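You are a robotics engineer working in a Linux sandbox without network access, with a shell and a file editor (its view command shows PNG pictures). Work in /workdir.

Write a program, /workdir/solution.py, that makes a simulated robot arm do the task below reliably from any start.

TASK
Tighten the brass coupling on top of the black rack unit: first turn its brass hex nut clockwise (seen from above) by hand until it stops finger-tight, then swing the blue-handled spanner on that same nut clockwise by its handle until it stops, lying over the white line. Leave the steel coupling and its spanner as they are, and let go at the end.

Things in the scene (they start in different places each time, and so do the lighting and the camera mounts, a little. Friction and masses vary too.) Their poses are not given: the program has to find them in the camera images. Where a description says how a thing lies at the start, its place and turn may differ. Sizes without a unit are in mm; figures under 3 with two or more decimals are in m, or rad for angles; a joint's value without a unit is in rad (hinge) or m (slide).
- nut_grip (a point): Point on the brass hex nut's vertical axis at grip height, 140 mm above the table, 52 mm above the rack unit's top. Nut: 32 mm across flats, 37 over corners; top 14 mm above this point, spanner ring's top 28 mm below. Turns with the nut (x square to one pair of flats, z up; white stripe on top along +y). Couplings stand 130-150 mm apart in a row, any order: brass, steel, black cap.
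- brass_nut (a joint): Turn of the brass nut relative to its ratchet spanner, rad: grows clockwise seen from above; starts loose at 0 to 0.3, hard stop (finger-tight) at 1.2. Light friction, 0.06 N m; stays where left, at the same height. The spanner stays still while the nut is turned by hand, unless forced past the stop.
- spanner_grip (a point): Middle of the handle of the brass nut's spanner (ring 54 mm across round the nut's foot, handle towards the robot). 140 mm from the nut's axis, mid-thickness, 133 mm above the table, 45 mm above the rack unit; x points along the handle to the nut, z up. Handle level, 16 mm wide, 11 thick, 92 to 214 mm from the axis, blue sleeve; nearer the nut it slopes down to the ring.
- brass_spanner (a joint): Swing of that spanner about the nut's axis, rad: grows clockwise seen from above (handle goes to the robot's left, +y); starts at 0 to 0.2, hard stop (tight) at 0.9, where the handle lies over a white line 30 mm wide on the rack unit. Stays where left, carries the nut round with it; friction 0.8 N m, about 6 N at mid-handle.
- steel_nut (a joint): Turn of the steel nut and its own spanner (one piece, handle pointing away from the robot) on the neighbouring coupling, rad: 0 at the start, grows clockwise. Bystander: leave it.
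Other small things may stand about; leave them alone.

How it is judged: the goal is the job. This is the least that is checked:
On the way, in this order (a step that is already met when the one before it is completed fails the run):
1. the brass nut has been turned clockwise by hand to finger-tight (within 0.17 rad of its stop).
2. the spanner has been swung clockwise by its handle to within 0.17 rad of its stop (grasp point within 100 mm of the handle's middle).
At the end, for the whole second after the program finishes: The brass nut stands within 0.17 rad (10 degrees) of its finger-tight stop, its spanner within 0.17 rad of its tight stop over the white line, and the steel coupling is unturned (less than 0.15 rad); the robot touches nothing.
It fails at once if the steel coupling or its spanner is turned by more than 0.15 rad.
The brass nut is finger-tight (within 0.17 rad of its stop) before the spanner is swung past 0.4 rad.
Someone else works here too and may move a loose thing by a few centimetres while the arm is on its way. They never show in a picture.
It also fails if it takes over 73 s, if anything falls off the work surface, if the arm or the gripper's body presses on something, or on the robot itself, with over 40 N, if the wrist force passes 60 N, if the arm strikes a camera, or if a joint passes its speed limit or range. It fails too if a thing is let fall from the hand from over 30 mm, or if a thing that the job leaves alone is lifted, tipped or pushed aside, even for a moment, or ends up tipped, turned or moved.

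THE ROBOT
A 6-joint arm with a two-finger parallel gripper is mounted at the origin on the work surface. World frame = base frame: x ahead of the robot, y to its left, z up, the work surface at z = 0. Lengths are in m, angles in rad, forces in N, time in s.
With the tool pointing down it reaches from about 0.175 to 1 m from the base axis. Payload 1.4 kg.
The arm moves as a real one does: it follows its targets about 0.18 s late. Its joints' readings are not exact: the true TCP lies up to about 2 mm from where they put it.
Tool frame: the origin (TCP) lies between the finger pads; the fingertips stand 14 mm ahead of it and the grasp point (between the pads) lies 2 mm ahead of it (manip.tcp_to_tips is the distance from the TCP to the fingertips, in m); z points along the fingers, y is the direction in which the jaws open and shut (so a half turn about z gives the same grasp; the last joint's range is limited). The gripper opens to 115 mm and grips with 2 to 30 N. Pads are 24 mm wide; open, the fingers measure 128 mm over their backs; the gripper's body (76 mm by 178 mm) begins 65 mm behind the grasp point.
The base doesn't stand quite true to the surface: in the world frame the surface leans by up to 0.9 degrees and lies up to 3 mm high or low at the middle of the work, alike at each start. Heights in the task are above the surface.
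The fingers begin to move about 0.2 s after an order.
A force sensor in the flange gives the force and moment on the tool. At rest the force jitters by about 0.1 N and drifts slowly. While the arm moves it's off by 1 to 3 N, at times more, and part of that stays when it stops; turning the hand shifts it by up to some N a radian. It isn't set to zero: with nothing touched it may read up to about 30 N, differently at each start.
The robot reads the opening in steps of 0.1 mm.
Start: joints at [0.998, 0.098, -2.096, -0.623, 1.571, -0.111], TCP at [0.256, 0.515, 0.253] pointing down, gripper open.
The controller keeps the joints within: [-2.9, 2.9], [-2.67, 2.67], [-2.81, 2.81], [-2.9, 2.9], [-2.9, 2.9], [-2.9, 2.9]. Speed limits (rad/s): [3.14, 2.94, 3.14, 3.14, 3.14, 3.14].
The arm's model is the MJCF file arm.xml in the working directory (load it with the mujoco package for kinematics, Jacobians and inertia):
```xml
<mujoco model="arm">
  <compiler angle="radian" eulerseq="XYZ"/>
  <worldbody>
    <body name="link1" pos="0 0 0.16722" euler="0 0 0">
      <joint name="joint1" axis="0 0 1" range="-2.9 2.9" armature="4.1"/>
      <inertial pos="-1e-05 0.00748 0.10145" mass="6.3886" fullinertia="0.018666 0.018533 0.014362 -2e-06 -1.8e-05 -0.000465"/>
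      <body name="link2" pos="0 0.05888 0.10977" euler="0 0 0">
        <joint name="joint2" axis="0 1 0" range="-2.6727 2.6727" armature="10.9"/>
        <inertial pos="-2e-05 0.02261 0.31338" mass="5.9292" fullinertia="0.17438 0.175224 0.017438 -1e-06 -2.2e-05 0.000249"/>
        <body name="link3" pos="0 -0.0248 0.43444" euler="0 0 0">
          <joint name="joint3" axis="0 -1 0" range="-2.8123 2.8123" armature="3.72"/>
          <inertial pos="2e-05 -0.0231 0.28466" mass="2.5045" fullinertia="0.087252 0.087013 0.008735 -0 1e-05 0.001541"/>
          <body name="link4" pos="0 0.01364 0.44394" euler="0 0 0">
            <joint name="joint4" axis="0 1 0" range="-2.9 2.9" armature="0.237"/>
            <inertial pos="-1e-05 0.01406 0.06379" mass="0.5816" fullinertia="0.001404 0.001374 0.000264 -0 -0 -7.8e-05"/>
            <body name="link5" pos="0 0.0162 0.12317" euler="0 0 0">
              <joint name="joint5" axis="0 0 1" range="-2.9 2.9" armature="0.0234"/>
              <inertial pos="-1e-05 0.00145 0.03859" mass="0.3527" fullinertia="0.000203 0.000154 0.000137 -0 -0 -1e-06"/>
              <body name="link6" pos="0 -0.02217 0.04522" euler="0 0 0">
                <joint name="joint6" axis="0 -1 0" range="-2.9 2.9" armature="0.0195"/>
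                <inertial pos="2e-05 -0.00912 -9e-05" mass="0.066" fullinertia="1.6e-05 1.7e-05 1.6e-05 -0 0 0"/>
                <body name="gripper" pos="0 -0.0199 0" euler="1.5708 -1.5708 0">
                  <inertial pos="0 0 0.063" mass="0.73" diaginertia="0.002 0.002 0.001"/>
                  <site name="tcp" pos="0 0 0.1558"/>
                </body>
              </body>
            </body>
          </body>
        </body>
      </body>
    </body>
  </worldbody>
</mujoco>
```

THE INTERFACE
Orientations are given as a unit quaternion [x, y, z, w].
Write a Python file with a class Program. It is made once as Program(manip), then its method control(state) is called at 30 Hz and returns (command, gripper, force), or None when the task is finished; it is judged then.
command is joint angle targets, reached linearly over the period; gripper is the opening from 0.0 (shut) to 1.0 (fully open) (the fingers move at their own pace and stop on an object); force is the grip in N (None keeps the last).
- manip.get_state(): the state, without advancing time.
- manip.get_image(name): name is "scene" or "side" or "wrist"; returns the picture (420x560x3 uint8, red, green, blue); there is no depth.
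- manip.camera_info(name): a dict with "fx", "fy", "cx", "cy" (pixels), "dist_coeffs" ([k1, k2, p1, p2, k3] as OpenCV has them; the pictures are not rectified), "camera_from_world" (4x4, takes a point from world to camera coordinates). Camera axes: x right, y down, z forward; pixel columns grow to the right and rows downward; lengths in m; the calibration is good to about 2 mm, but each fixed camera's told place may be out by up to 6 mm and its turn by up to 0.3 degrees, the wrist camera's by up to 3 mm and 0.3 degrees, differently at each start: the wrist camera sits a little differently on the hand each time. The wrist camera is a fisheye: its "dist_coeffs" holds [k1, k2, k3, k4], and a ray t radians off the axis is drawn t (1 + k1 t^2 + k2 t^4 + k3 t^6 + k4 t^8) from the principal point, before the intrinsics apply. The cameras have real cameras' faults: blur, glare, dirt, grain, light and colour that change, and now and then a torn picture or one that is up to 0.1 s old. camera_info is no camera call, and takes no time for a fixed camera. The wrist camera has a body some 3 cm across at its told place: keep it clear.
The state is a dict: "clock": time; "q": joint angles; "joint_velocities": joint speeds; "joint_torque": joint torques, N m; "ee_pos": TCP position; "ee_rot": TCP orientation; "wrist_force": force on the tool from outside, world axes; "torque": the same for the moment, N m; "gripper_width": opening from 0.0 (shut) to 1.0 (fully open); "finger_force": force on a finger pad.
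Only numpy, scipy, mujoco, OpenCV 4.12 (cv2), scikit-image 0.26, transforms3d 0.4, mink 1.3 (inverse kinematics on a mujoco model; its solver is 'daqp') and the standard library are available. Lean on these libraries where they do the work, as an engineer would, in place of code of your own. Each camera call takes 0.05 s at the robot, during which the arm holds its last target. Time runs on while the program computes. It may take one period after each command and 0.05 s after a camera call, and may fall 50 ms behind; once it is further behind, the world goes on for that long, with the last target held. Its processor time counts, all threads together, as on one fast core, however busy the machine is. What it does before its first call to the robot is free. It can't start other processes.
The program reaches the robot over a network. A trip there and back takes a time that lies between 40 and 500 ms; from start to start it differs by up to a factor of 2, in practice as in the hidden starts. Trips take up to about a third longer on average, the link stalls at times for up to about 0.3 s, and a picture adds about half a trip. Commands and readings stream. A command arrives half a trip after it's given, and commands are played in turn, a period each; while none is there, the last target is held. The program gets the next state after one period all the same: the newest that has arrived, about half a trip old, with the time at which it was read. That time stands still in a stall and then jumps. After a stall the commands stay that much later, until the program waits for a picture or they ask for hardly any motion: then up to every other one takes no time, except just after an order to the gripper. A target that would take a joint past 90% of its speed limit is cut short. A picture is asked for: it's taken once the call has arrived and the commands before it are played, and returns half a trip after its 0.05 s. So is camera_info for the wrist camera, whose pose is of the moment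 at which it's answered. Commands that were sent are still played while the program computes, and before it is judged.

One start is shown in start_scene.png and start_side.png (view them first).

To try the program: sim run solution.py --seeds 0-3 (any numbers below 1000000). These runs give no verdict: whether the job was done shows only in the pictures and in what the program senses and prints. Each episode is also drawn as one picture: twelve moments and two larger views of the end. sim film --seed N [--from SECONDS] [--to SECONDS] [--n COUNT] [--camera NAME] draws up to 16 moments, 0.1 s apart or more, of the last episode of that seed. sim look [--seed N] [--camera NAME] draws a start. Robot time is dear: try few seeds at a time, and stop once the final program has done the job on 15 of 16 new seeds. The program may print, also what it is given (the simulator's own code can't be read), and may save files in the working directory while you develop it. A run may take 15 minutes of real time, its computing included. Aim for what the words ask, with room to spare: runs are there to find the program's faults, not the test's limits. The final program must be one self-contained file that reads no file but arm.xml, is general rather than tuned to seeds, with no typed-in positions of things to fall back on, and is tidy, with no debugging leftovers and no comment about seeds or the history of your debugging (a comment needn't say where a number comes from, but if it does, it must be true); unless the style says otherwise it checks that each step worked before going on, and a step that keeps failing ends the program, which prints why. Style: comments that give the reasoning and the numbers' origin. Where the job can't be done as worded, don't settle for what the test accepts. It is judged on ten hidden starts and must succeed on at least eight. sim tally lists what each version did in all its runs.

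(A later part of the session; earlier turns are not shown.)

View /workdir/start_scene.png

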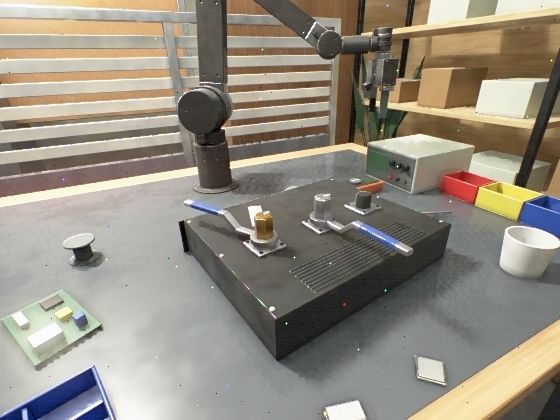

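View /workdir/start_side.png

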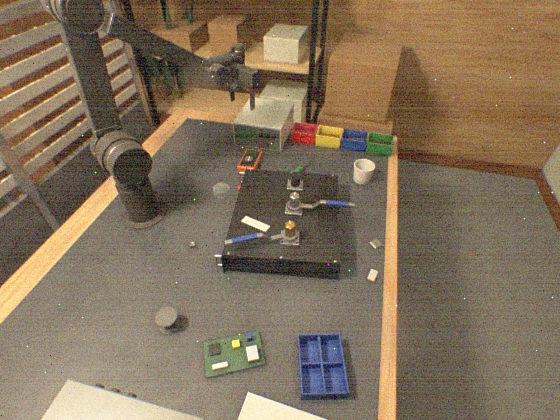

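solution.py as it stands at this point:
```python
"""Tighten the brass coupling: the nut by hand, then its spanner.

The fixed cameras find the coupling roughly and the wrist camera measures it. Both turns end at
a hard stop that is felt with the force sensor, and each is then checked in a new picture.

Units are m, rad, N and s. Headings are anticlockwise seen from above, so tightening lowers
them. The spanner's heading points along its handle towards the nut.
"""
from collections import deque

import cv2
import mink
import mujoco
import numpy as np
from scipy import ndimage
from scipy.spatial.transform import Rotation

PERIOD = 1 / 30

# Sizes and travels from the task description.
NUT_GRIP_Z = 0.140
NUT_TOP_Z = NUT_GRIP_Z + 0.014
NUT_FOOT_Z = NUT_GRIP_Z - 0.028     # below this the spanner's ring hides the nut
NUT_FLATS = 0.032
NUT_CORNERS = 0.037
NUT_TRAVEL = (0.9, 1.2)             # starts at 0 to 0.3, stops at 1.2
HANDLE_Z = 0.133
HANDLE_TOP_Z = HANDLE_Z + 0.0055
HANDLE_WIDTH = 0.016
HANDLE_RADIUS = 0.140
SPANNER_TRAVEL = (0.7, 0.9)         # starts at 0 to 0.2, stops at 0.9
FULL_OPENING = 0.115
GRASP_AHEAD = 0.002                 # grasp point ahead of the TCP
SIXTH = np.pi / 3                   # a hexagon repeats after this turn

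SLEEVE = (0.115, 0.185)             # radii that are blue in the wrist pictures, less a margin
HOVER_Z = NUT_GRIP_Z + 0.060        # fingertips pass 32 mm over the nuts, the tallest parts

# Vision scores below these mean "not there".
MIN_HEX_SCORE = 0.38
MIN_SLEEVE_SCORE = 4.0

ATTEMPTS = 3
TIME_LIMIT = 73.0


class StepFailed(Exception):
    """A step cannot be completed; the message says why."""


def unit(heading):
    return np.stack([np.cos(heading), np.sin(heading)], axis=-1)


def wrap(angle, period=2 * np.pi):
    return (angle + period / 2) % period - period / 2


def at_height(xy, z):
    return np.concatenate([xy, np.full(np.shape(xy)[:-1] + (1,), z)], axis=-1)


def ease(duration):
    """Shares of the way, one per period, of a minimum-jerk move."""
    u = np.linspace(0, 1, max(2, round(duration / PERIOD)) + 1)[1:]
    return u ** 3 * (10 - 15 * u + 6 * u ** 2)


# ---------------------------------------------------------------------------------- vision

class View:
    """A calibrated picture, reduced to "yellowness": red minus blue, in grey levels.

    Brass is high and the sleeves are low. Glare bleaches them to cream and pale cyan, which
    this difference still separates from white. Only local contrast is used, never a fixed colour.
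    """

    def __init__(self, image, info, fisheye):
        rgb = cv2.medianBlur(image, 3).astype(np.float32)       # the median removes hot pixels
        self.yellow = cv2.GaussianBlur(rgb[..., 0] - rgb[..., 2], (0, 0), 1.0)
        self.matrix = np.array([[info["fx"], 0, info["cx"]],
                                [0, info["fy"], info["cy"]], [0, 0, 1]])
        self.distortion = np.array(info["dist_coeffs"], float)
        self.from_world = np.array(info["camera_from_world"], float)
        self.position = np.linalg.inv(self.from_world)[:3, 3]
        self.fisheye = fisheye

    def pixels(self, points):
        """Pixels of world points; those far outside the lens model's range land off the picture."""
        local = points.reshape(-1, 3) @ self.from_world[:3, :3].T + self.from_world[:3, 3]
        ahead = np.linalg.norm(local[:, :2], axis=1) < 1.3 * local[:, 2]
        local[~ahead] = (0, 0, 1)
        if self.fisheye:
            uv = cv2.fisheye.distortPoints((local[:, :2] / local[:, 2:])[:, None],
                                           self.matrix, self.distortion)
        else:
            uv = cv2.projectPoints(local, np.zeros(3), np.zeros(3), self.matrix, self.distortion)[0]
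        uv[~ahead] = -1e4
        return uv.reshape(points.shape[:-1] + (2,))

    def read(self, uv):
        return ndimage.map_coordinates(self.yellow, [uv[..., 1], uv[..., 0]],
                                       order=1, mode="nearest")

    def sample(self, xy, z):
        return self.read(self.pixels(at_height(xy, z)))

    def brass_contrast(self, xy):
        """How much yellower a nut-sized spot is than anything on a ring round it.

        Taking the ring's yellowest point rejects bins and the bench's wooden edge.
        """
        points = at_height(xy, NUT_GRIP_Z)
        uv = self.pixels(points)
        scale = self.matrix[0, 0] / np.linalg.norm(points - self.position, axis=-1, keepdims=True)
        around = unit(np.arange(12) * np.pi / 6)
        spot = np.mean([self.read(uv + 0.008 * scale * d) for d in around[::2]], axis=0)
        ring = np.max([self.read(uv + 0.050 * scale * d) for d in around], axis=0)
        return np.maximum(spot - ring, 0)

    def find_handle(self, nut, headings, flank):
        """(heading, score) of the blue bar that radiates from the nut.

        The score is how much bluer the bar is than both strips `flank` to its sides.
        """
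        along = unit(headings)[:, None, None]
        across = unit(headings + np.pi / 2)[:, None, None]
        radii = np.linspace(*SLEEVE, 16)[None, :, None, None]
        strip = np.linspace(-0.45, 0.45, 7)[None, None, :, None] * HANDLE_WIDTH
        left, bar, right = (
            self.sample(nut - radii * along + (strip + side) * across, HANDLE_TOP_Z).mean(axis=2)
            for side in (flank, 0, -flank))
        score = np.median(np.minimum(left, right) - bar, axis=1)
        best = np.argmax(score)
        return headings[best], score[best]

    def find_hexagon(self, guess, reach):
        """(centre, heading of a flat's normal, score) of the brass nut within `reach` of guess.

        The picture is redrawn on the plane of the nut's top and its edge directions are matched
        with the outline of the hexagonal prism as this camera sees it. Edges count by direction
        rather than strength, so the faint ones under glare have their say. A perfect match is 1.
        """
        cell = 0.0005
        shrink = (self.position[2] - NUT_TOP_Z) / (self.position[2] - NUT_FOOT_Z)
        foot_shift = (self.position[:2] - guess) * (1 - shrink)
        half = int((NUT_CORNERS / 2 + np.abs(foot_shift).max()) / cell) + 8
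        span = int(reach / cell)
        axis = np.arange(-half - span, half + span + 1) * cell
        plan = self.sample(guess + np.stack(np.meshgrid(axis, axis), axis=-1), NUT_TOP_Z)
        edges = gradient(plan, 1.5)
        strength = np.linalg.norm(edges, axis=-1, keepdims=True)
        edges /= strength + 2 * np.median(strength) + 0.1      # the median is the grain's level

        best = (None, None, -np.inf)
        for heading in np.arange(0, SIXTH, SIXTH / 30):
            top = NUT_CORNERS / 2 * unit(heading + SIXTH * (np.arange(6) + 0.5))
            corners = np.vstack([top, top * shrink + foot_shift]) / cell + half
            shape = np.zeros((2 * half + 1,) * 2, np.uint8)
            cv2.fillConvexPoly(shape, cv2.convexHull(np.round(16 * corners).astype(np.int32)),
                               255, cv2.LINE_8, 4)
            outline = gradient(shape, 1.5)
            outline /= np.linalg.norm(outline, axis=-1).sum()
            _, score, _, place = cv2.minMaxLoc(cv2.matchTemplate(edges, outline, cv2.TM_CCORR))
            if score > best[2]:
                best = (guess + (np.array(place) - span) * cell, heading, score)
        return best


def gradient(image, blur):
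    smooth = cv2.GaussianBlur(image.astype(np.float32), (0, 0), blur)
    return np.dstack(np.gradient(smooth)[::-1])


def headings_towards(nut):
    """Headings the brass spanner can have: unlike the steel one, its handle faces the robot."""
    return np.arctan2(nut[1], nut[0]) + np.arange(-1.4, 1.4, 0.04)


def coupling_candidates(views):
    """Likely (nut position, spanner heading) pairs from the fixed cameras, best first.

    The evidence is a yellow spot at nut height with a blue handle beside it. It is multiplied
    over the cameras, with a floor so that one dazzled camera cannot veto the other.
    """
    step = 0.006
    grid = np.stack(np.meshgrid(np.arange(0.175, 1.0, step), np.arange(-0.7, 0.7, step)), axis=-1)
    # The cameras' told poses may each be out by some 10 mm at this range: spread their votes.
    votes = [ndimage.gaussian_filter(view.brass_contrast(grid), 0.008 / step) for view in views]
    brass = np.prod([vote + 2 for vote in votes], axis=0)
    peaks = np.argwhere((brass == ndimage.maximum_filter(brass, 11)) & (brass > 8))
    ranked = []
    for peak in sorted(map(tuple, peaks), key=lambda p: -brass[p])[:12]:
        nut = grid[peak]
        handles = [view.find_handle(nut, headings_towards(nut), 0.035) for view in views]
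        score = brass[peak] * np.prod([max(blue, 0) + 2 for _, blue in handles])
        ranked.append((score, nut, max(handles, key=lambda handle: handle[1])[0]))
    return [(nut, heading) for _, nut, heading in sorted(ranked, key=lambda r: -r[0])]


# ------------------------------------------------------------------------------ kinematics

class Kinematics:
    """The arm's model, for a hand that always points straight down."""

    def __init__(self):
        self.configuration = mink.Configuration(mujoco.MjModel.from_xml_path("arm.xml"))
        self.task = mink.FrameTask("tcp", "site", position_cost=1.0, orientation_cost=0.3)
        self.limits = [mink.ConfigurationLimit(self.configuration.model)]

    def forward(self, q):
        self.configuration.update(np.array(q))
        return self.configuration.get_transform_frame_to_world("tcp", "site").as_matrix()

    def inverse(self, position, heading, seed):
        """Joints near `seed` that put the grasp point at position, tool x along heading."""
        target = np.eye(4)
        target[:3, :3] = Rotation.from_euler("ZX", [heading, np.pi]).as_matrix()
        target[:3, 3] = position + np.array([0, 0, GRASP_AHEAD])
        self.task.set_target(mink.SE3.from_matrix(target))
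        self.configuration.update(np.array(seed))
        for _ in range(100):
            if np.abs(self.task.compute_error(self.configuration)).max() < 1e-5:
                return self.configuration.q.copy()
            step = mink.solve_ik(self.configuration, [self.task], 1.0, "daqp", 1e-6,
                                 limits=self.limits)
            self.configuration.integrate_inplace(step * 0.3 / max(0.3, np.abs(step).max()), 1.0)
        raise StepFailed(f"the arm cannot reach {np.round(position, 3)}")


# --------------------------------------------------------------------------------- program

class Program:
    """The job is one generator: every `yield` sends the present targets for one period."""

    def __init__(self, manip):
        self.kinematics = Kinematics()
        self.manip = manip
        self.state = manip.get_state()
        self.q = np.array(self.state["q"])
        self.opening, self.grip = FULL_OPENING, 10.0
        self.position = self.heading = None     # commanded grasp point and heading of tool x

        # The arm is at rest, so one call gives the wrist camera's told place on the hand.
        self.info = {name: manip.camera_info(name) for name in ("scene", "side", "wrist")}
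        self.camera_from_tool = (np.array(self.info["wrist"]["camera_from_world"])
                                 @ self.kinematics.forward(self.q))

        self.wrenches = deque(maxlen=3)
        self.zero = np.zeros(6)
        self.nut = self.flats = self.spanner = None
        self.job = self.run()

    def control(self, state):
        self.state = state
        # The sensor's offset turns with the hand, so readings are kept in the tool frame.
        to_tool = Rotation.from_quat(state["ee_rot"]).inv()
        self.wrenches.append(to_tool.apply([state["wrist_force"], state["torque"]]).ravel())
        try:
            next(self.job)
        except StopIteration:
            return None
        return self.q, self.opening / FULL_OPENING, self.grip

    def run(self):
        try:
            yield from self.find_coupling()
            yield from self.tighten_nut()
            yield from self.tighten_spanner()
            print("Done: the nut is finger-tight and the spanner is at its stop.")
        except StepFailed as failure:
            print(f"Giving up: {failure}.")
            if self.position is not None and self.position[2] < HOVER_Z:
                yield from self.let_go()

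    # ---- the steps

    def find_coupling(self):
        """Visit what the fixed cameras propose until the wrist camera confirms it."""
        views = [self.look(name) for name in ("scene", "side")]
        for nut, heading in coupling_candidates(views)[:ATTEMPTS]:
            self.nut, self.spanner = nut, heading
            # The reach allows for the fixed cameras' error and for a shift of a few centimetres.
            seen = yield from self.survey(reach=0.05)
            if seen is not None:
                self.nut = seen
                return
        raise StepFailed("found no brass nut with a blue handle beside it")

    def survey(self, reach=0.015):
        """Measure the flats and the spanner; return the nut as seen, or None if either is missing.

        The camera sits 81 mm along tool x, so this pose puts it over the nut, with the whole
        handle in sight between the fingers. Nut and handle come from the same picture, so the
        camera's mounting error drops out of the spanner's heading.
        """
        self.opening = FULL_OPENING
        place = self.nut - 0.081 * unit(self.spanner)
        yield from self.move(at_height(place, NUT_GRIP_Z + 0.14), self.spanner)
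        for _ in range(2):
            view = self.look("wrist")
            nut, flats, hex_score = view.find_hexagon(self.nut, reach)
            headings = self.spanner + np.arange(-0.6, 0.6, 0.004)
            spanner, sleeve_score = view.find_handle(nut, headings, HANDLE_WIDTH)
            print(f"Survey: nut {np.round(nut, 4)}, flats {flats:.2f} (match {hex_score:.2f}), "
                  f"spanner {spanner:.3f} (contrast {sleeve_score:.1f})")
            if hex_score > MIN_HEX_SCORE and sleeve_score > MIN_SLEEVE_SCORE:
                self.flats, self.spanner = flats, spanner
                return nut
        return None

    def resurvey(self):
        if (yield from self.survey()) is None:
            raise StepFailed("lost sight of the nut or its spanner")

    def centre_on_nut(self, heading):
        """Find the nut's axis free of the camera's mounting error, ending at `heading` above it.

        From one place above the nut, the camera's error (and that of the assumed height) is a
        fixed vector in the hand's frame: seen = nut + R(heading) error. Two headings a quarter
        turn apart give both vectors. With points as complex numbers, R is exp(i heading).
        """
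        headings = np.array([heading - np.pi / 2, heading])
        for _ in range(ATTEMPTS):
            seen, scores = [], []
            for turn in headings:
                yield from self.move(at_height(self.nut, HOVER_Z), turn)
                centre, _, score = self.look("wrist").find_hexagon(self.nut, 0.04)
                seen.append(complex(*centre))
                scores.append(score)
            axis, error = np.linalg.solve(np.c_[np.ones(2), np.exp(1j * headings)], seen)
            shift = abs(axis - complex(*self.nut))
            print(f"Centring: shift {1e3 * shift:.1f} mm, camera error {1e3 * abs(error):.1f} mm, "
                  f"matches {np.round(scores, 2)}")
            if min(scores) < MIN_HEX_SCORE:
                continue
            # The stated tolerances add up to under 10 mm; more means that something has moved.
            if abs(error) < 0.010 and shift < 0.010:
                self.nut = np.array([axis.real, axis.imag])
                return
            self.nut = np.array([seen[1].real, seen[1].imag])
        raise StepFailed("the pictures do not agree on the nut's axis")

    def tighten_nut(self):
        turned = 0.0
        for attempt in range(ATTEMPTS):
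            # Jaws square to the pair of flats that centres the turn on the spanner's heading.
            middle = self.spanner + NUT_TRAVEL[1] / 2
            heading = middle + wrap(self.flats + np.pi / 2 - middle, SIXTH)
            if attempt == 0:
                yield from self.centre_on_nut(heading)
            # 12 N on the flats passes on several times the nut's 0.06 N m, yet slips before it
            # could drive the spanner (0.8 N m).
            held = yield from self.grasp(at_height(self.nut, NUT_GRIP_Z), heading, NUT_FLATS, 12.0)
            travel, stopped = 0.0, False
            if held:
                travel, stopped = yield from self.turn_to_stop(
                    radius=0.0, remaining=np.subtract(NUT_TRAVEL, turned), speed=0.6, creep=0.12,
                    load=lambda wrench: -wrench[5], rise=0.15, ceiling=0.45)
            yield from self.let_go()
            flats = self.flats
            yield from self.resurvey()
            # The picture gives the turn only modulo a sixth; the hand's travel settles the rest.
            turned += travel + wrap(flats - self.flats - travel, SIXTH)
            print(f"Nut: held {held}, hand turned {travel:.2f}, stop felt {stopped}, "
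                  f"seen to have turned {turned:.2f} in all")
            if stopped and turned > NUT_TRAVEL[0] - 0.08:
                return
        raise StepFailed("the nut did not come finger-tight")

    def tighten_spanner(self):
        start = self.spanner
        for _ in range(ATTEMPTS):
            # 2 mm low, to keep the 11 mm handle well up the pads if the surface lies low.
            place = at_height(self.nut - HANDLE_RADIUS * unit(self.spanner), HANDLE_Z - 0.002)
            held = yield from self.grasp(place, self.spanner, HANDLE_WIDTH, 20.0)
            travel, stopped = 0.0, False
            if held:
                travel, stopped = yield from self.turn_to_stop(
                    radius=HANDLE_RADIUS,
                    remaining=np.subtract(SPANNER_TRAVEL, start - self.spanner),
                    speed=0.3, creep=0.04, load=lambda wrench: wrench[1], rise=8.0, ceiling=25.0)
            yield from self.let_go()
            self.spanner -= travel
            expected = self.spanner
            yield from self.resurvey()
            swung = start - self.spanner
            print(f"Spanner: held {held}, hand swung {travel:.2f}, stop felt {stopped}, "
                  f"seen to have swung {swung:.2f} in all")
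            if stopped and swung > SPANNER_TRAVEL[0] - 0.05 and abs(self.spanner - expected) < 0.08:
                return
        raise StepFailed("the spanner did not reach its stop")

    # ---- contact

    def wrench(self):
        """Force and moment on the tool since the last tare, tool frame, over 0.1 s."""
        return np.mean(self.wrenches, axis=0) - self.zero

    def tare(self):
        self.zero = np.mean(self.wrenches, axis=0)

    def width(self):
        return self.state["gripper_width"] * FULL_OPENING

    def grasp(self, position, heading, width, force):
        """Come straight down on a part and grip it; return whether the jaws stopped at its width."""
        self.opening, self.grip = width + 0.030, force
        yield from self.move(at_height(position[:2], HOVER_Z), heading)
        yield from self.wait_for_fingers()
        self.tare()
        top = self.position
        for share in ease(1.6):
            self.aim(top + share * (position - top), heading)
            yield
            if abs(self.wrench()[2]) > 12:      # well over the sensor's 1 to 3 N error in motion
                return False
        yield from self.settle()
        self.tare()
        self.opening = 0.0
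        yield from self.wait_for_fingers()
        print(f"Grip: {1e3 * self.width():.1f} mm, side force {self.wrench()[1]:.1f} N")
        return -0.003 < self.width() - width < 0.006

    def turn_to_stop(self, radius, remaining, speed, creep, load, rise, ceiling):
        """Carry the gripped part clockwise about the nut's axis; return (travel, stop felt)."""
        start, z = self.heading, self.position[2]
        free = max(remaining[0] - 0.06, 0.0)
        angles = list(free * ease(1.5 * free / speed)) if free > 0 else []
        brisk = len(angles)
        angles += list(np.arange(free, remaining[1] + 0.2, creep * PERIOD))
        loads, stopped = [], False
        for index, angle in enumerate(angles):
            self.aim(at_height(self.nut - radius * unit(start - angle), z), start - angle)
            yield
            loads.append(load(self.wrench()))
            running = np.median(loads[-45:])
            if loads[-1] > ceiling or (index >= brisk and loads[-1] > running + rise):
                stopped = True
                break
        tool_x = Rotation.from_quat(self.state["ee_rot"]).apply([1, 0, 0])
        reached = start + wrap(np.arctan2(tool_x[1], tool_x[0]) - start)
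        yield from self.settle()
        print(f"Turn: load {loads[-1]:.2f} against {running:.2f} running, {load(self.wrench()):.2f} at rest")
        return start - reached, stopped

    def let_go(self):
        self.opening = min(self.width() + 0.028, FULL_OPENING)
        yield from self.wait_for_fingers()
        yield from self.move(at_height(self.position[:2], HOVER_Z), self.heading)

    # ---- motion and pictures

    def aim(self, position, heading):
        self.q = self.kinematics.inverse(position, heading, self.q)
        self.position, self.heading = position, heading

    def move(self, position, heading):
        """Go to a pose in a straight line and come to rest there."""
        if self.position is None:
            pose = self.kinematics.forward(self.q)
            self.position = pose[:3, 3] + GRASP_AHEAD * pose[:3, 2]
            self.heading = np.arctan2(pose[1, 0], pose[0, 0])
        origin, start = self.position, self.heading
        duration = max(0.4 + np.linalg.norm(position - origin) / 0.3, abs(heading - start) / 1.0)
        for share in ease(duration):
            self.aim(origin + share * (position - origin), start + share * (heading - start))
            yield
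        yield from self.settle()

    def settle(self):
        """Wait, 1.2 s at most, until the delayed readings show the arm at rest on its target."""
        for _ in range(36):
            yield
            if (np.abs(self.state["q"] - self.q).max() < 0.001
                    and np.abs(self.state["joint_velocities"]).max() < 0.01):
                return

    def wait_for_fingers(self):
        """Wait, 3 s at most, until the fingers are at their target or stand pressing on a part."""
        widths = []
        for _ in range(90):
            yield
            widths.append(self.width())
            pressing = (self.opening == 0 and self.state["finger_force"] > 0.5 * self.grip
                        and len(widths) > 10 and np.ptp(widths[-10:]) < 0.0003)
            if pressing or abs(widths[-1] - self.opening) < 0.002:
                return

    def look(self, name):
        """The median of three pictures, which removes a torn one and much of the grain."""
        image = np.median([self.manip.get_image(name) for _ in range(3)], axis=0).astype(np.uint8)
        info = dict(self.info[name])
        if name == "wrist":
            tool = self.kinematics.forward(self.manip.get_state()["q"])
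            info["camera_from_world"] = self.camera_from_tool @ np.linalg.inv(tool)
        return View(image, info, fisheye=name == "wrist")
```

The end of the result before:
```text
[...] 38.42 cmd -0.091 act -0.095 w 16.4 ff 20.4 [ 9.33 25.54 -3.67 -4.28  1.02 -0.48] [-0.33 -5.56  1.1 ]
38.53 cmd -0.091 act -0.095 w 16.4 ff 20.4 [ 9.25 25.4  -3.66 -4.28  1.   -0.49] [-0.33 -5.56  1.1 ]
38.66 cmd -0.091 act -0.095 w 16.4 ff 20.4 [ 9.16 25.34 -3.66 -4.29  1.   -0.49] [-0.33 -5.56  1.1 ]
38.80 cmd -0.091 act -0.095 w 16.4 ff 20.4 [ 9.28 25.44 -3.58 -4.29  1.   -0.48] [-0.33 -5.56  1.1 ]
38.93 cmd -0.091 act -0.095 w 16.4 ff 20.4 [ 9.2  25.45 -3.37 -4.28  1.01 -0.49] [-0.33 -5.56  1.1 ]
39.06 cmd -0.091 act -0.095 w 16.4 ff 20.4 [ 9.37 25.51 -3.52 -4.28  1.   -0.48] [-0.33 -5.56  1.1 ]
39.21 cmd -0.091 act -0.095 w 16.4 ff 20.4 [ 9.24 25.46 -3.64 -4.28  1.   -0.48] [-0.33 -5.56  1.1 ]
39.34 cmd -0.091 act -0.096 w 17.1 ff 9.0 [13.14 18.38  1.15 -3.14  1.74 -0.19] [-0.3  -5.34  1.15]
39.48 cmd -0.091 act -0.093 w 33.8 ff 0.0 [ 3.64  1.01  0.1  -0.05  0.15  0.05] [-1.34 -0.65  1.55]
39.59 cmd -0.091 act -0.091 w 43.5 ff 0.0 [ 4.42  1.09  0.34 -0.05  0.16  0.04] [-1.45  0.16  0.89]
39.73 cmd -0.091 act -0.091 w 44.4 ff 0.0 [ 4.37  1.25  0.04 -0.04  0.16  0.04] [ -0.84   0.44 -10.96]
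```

```bash
cd /workdir; python - <<'E'
s=open('solution.py').read()
def rep(a,b):
    global s
    assert s.count(a)==1,a
    s=s.replace(a,b)
def between(a,b,new):
    global s
    i=s.index(a); j=s.index(b,i); s=s[:i]+new+s[j:]
rep("from collections import deque\n","from collections import deque\nfrom dataclasses import dataclass\n")
rep("NUT_TRAVEL = (0.9, 1.2)             # starts at 0 to 0.3, stops at 1.2\n","NUT_MEAN_START = 0.15               # starts at 0 to 0.3\nNUT_STOP = 1.2\n")
between("SLEEVE = (0.115","class StepFailed",'''SLEEVE = (0.115, 0.185)             # the wrist pictures show blue from 110 to 189 mm off the axis
HOVER_Z = NUT_GRIP_Z + 0.060        # fingertips pass 34 mm over the nuts, the tallest parts

# Measured: the nut matches its outline at 0.9 in plain light and 0.5 under glare, other places
# at 0.15 to 0.35; the sleeve's contrast is 70 and 14 grey levels. A match alone is never
# trusted: it must have the sleeve beside it, or agree with a second view.
MIN_HEX_SCORE = 0.33
MIN_SLEEVE_SCORE = 4.0

ATTEMPTS = 3


@dataclass(frozen=True)
class Turn:
    """How one part is gripped and turned about the nut's axis."""
    radius: float       # of the grasp point
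    z: float
    width: float        # of the part between the jaws
    grip: float
    speed: float        # peak rad/s while the stop cannot be near
    creep: float        # rad/s while feeling for it
    sense: tuple        # picks the load that resists the turn out of the tool-frame wrench
    rise: float         # load above the running friction that means the stop
    ceiling: float      # load that halts the turn whatever the running friction is


# The stop is felt about 0.45 s late (servo lag and network), so the creep speeds keep the
# overrun to 0.05 rad at the nut and 2.5 mm at the handle. The grips act as slipping clutches.
# The jaws were measured to cam over the flats at 0.04 N m per N of grip, so 10 N is well above
# the nut's friction (0.06 N m) and well below the spanner's (0.8 N m).
NUT = Turn(radius=0.0, z=NUT_GRIP_Z, width=NUT_FLATS, grip=10.0, speed=0.6, creep=0.12,
           sense=(0, 0, 0, 0, 0, -1), rise=0.13, ceiling=0.28)
# 14 N jaws carry up to twice that sideways, against the 6 N needed, and the pads' drag stays
# far from the 60 N wrist limit. Gripping 2 mm low keeps the thin handle well up the pads.
SPANNER = Turn(radius=HANDLE_RADIUS, z=HANDLE_Z - 0.002, width=HANDLE_WIDTH, grip=14.0, speed=0.3,
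               creep=0.04, sense=(0, 1, 0, 0, 0, 0), rise=6.0, ceiling=20.0)


''')
rep('''    brass = np.prod([vote + 2 for vote in votes], axis=0)
''','''    brass = np.prod([vote + 2 for vote in votes], axis=0)
    # Both the nut and its handle have to be within the arm's reach of 0.175 to 1 m.
    distance = np.linalg.norm(grid, axis=-1)
    brass[(distance < 0.175 + HANDLE_RADIUS) | (distance > 0.95)] = 0
''')
rep("    return [(nut, heading) for _, nut, heading in sorted(ranked, key=lambda r: -r[0])]",
"""    ranked.sort(key=lambda entry: -entry[0])
    # Only serious rivals to the best are worth sending the arm to.
    return [(nut, heading) for score, nut, heading in ranked if score > 0.1 * ranked[0][0]]""")
rep("with a floor so that one dazzled camera cannot veto the other.","with a floor of 2 grey levels so that one dazzled camera cannot veto.")
rep('''            # The reach allows for the fixed cameras' error and for a shift of a few centimetres.
            seen = yield from self.survey(reach=0.05)''','''            seen = yield from self.survey()''')
between("    def survey(","    # ---- contact",'''    def survey(self):
        """Measure the flats and the spanner; return the nut as seen, or None if either is missing.

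        The camera sits 81 mm along tool x, so this pose puts it over the nut, with the whole
        handle in sight between the fingers. Nut and handle come from the same picture, so the
        camera's mounting error drops out of the spanner's heading.
        """
        self.opening = FULL_OPENING
        for aside in (0.0, 0.06, -0.06):        # a step aside moves the glare off the parts
            place = self.nut - 0.081 * unit(self.spanner) + aside * unit(self.spanner + np.pi / 2)
            yield from self.move(at_height(place, NUT_GRIP_Z + 0.14), self.spanner)
            view = self.look("wrist")
            # The reach allows for the fixed cameras' error and for a shift of a few centimetres.
            nut, flats, hex_score = view.find_hexagon(self.nut, reach=0.05)
            headings = self.spanner + np.arange(-0.6, 0.6, 0.004)
            spanner, sleeve_score = view.find_handle(nut, headings, HANDLE_WIDTH)
            print(f"Survey: nut at {np.round(nut, 3)} (match {hex_score:.2f}), "
                  f"spanner heading {spanner:.2f} (contrast {sleeve_score:.0f})")
            if hex_score > MIN_HEX_SCORE and sleeve_score > MIN_SLEEVE_SCORE:
                self.flats, self.spanner = flats, spanner
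                return nut
        return None

    def resurvey(self):
        """Survey after a turn, and centre afresh if the coupling is no longer where it was."""
        seen = yield from self.survey()
        if seen is None:
            raise StepFailed("lost sight of the nut or its spanner")
        if np.linalg.norm(seen - self.nut) > MAX_SIGHTING_ERROR:
            self.nut = seen
            yield from self.centre_on_nut(self.spanner)

    def centre_on_nut(self, heading):
        """Find the nut's axis free of the camera's mounting error, ending at `heading` above it.

        With the nut at the same place in the picture, the camera's error (and that of the assumed
        height) is a fixed vector in the hand's frame: seen = nut + R(heading) error. Two headings
        a quarter turn apart give both vectors. With points as complex numbers, R is exp(i heading).
        """
        headings = np.array([heading - np.pi / 2, heading])
        for ahead in (0.0, 0.03, -0.04):        # each retry sees the nut from a new angle
            seen, scores = [], []
            for turn in headings:
                yield from self.move(at_height(self.nut + ahead * unit(turn), HOVER_Z), turn)
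                centre, _, score = self.look("wrist").find_hexagon(self.nut, reach=0.04)
                seen.append(complex(*centre))
                scores.append(score)
            axis, error = np.linalg.solve(np.c_[np.ones(2), np.exp(1j * headings)], seen)
            shift = abs(axis - complex(*self.nut))
            print(f"Centring: shift {1e3 * shift:.1f} mm, camera error {1e3 * abs(error):.1f} mm, "
                  f"matches {np.round(scores, 2)}")
            if min(scores) > MIN_HEX_SCORE and max(abs(error), shift) < MAX_SIGHTING_ERROR:
                self.nut = np.array([axis.real, axis.imag])
                return
            if scores[1] > MIN_HEX_SCORE:       # it may have been moved: follow the latest view
                self.nut = centre
        raise StepFailed("the pictures do not agree on the nut's axis")

    def nut_angle(self, expected):
        """The nut's turn in its spanner, from the last survey.

        The pictures show a pair of flats square to the handle at zero turn. That gives the turn
        only modulo a sixth, so the value nearest to `expected` is taken.
        """
        return expected + wrap(self.spanner - self.flats - expected, SIXTH)

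    def tighten_nut(self):
        angle = self.nut_angle(NUT_MEAN_START)
        for attempt in range(ATTEMPTS):
            # Jaws square to the pair of flats that centres the turn on the spanner's heading.
            middle = self.spanner + NUT_STOP / 2
            heading = middle + wrap(self.flats + np.pi / 2 - middle, SIXTH)
            if attempt == 0:
                yield from self.centre_on_nut(heading)
            # Under glare the flats are measured only to about 0.08 rad: creep from well before.
            left = NUT_STOP - angle
            travel, stopped = yield from self.work(NUT, heading, left - 0.2, left + 0.35)
            yield from self.resurvey()
            before, angle = angle, self.nut_angle(min(angle + travel, NUT_STOP))
            print(f"Nut: seen at {before:.2f}, hand turned {travel:.2f}, now seen at {angle:.2f}")
            if stopped and angle > NUT_STOP - 0.12:
                return
        raise StepFailed("the nut did not come finger-tight")

    def tighten_spanner(self):
        start, swung = self.spanner, 0.0
        for _ in range(ATTEMPTS):
            # The margins cover a handle heading measured to 0.02 rad and the give of the grip.
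            least, most = np.subtract(SPANNER_TRAVEL, swung)
            travel, stopped = yield from self.work(SPANNER, self.spanner, least - 0.06, most + 0.12)
            left_at = self.spanner = self.spanner - travel
            yield from self.resurvey()
            swung = start - self.spanner
            print(f"Spanner: hand swung {travel:.2f}, seen to have swung {swung:.2f} in all")
            if stopped and swung > SPANNER_TRAVEL[0] - 0.06 and abs(self.spanner - left_at) < 0.08:
                return
        raise StepFailed("the spanner did not reach its stop")

''')
rep("ATTEMPTS = 3\n","# One wrist sighting may be out by the sum of the stated camera, height and joint errors.\nMAX_SIGHTING_ERROR = 0.012\n\nATTEMPTS = 3\n")
between("    def grasp(","    def let_go",'''    def work(self, part, heading, free, limit):
        """Grip a part, turn it to its stop and let go; return (travel, whether the stop was felt)."""
        result = (0.0, False)
        if (yield from self.grasp(part, heading)):
            result = yield from self.turn_to_stop(part, max(free, 0.0), limit)
        yield from self.let_go()
        return result

    def grasp(self, part, heading):
        """Come straight down on a part and grip it; return whether the jaws stopped at its width."""
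        self.opening, self.grip = part.width + 0.030, part.grip
        place = self.nut - part.radius * unit(heading)
        yield from self.move(at_height(place, HOVER_Z), heading)
        yield from self.wait_for_fingers()
        self.tare()
        for share in ease(1.8):
            self.aim(at_height(place, HOVER_Z + share * (part.z - HOVER_Z)), heading)
            yield
            if abs(self.wrench()[2]) > 10:      # well over the sensor's 1 to 3 N error in motion
                print("Grip: the fingers met something on the way down")
                self.aim(at_height(place, self.state["ee_pos"][2]), heading)
                return False
        yield from self.settle()
        self.tare()
        self.opening = 0.0
        yield from self.wait_for_fingers()
        print(f"Grip: {1e3 * self.width():.1f} mm, side force {self.wrench()[1]:.1f} N")
        return -0.003 < self.width() - part.width < 0.006      # over its corners the nut is +5 mm

    def turn_to_stop(self, part, free, limit):
        """Carry the gripped part clockwise: briskly for `free` rad, then creeping up to `limit`."""
        start = self.heading
        # A minimum-jerk move peaks at 1.875 times its mean speed.
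        brisk = free * ease(1.875 * free / part.speed)
        angles = np.concatenate([brisk, np.arange(free, limit, part.creep * PERIOD)])
        give = np.zeros(2)
        loads = deque([0.0], maxlen=45)         # the median of the last 1.5 s is the friction
        for index, angle in enumerate(angles):
            # The axis leans with the surface and is known only to a millimetre or two, so the
            # hand gives way along tool x and z. The 5 N dead band covers the sensor's drift;
            # 0.1 mm/s per N is slow enough to be stable with the delay in the loop.
            force = self.wrench()[[0, 2]]
            give += 1e-4 * PERIOD * (force - np.clip(force, -5, 5))
            place = self.nut - (part.radius - give[0]) * unit(start - angle)
            self.aim(at_height(place, part.z - give[1]), start - angle)
            yield
            loads.append(self.wrench() @ part.sense)
            threshold = part.ceiling
            if index >= len(brisk):
                threshold = min(threshold, np.median(loads) + part.rise)
            if loads[-1] > threshold:
                travel = wrap(start - self.measured_heading())
                # A real stop still pushes back at rest; a jolt or a sensor error does not.
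                yield from self.settle()
                load = self.wrench() @ part.sense
                if load > threshold:
                    print(f"Stop felt: load {load:.2f} against {np.median(loads):.2f} running")
                    return travel, True
        print("No stop felt")
        return angles[-1], False

''')
rep('''    def width(self):''','''    def measured_heading(self):
        tool_x = Rotation.from_quat(self.state["ee_rot"]).apply([1, 0, 0])
        return np.arctan2(tool_x[1], tool_x[0])

    def width(self):''')
rep('''            pose = self.kinematics.forward(self.q)
            self.position = pose[:3, 3] + GRASP_AHEAD * pose[:3, 2]
            self.heading = np.arctan2(pose[1, 0], pose[0, 0])
''','''            self.position = self.state["ee_pos"] - np.array([0, 0, GRASP_AHEAD])
            self.heading = self.measured_heading()
''')
rep("        duration = max(0.4 + np","        # Mean speeds of 0.3 m/s and 1 rad/s keep the joints near 60% of their speed limits.\n        duration = max(0.4 + np")
open('solution.py','w').write(s)
E
cat solution.py dev/log.py > dev/run.py; rm dev/r_*; sim run dev/run.py --seeds 2-5
```

```text
seed 2: ran (48.08 s, 1.08 s of it while the program computed)
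  peaks (forces smoothed over 0.04 s; joint_speed as a share of its limit): {'wrist_N': 35.46, 'joint_speed': 0.56}
  printed:
    Survey: nut at [ 0.557 -0.001] (match 0.93), spanner heading -0.26 (contrast 65)
    Centring: shift 4.0 mm, camera error 4.1 mm, matches [0.76 0.92]
    Grip: 32.1 mm, side force 1.7 N
    Stop felt: load 0.50 against 0.09 running
    Survey: nut at [ 0.557 -0.001] (match 0.93), spanner heading -0.26 (contrast 64)
    Nut: seen at 0.22, hand turned 0.99, now seen at 1.17
    Grip: 16.0 mm, side force 5.2 N
    Stop felt: load 29.40 against 4.92 running
    Survey: nut at [0.558 0.002] (match 0.93), spanner heading -1.09 (contrast 47)
    Spanner: hand swung 0.83, seen to have swung 0.83 in all
    Done: the nut is finger-tight and the spanner is at its stop.
    log 561_0
seed 3: ran (44.08 s, 1.02 s of it while the program computed)
  peaks (forces smoothed over 0.04 s; joint_speed as a share of its limit): {'wrist_N': 19.18, 'joint_speed': 0.58}
  printed:
    Survey: nut at [ 0.686 -0.034] (match 0.94), spanner heading 0.68 (contrast 76)
    Centring: shift 1.8 mm, camera error 1.9 mm, matches [0.89 0.93]
    Grip: 32.0 mm, side force 2.0 N
    Stop felt: load 0.45 against 0.06 running
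    Survey: nut at [ 0.686 -0.034] (match 0.94), spanner heading 0.68 (contrast 73)
    Nut: seen at 0.19, hand turned 1.02, now seen at 1.20
    Grip: 15.9 mm, side force 0.5 N
    Stop felt: load 15.51 against 3.43 running
    Survey: nut at [ 0.686 -0.033] (match 0.92), spanner heading -0.08 (contrast 67)
    Spanner: hand swung 0.78, seen to have swung 0.76 in all
    Done: the nut is finger-tight and the spanner is at its stop.
    log 687_-32
seed 4: ran (49.08 s, 0.98 s of it while the program computed)
  peaks (forces smoothed over 0.04 s; joint_speed as a share of its limit): {'wrist_N': 33.72, 'joint_speed': 0.58}
  printed:
    Survey: nut at [ 0.678 -0.017] (match 0.93), spanner heading -0.01 (contrast 46)
    Centring: shift 2.4 mm, camera error 0.8 mm, matches [0.9  0.87]
    Grip: 32.1 mm, side force 1.1 N
    Stop felt: load 0.50 against 0.07 running
    Survey: nut at [ 0.678 -0.017] (match 0.94), spanner heading -0.01 (contrast 40)
    Nut: seen at 0.26, hand turned 0.93, now seen at 1.21
    Grip: 16.0 mm, side force 2.6 N
    Stop felt: load 30.59 against 5.82 running
    Survey: nut at [ 0.679 -0.016] (match 0.94), spanner heading -0.88 (contrast 70)
    Spanner: hand swung 0.88, seen to have swung 0.86 in all
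    Done: the nut is finger-tight and the spanner is at its stop.
    log 680_-16
seed 5: ran (44.3 s, 1.02 s of it while the program computed)
  peaks (forces smoothed over 0.04 s; joint_speed as a share of its limit): {'wrist_N': 37.25, 'joint_speed': 0.58}
  printed:
    Survey: nut at [0.596 0.084] (match 0.92), spanner heading 0.17 (contrast 76)
    Centring: shift 3.0 mm, camera error 2.2 mm, matches [0.85 0.89]
    Grip: 32.0 mm, side force 4.6 N
    Stop felt: load 0.06 against -0.27 running
    Survey: nut at [0.596 0.084] (match 0.93), spanner heading 0.17 (contrast 79)
    Nut: seen at 0.17, hand turned 1.04, now seen at 1.21
    Grip: 16.0 mm, side force 5.3 N
    Stop felt: load 25.06 against 2.51 running
    Survey: nut at [0.595 0.084] (match 0.93), spanner heading -0.60 (contrast 66)
    Spanner: hand swung 0.77, seen to have swung 0.77 in all
    Done: the nut is finger-tight and the spanner is at its stop.
    log 596_86
seed 2 drawn, picture: /workdir/pics/film_9_2.png
seed 3 drawn, picture: /workdir/pics/film_9_3.png
seed 4 drawn, picture: /workdir/pics/film_9_4.png
seed 5 drawn, picture: /workdir/pics/film_9_5.png
4 run
```

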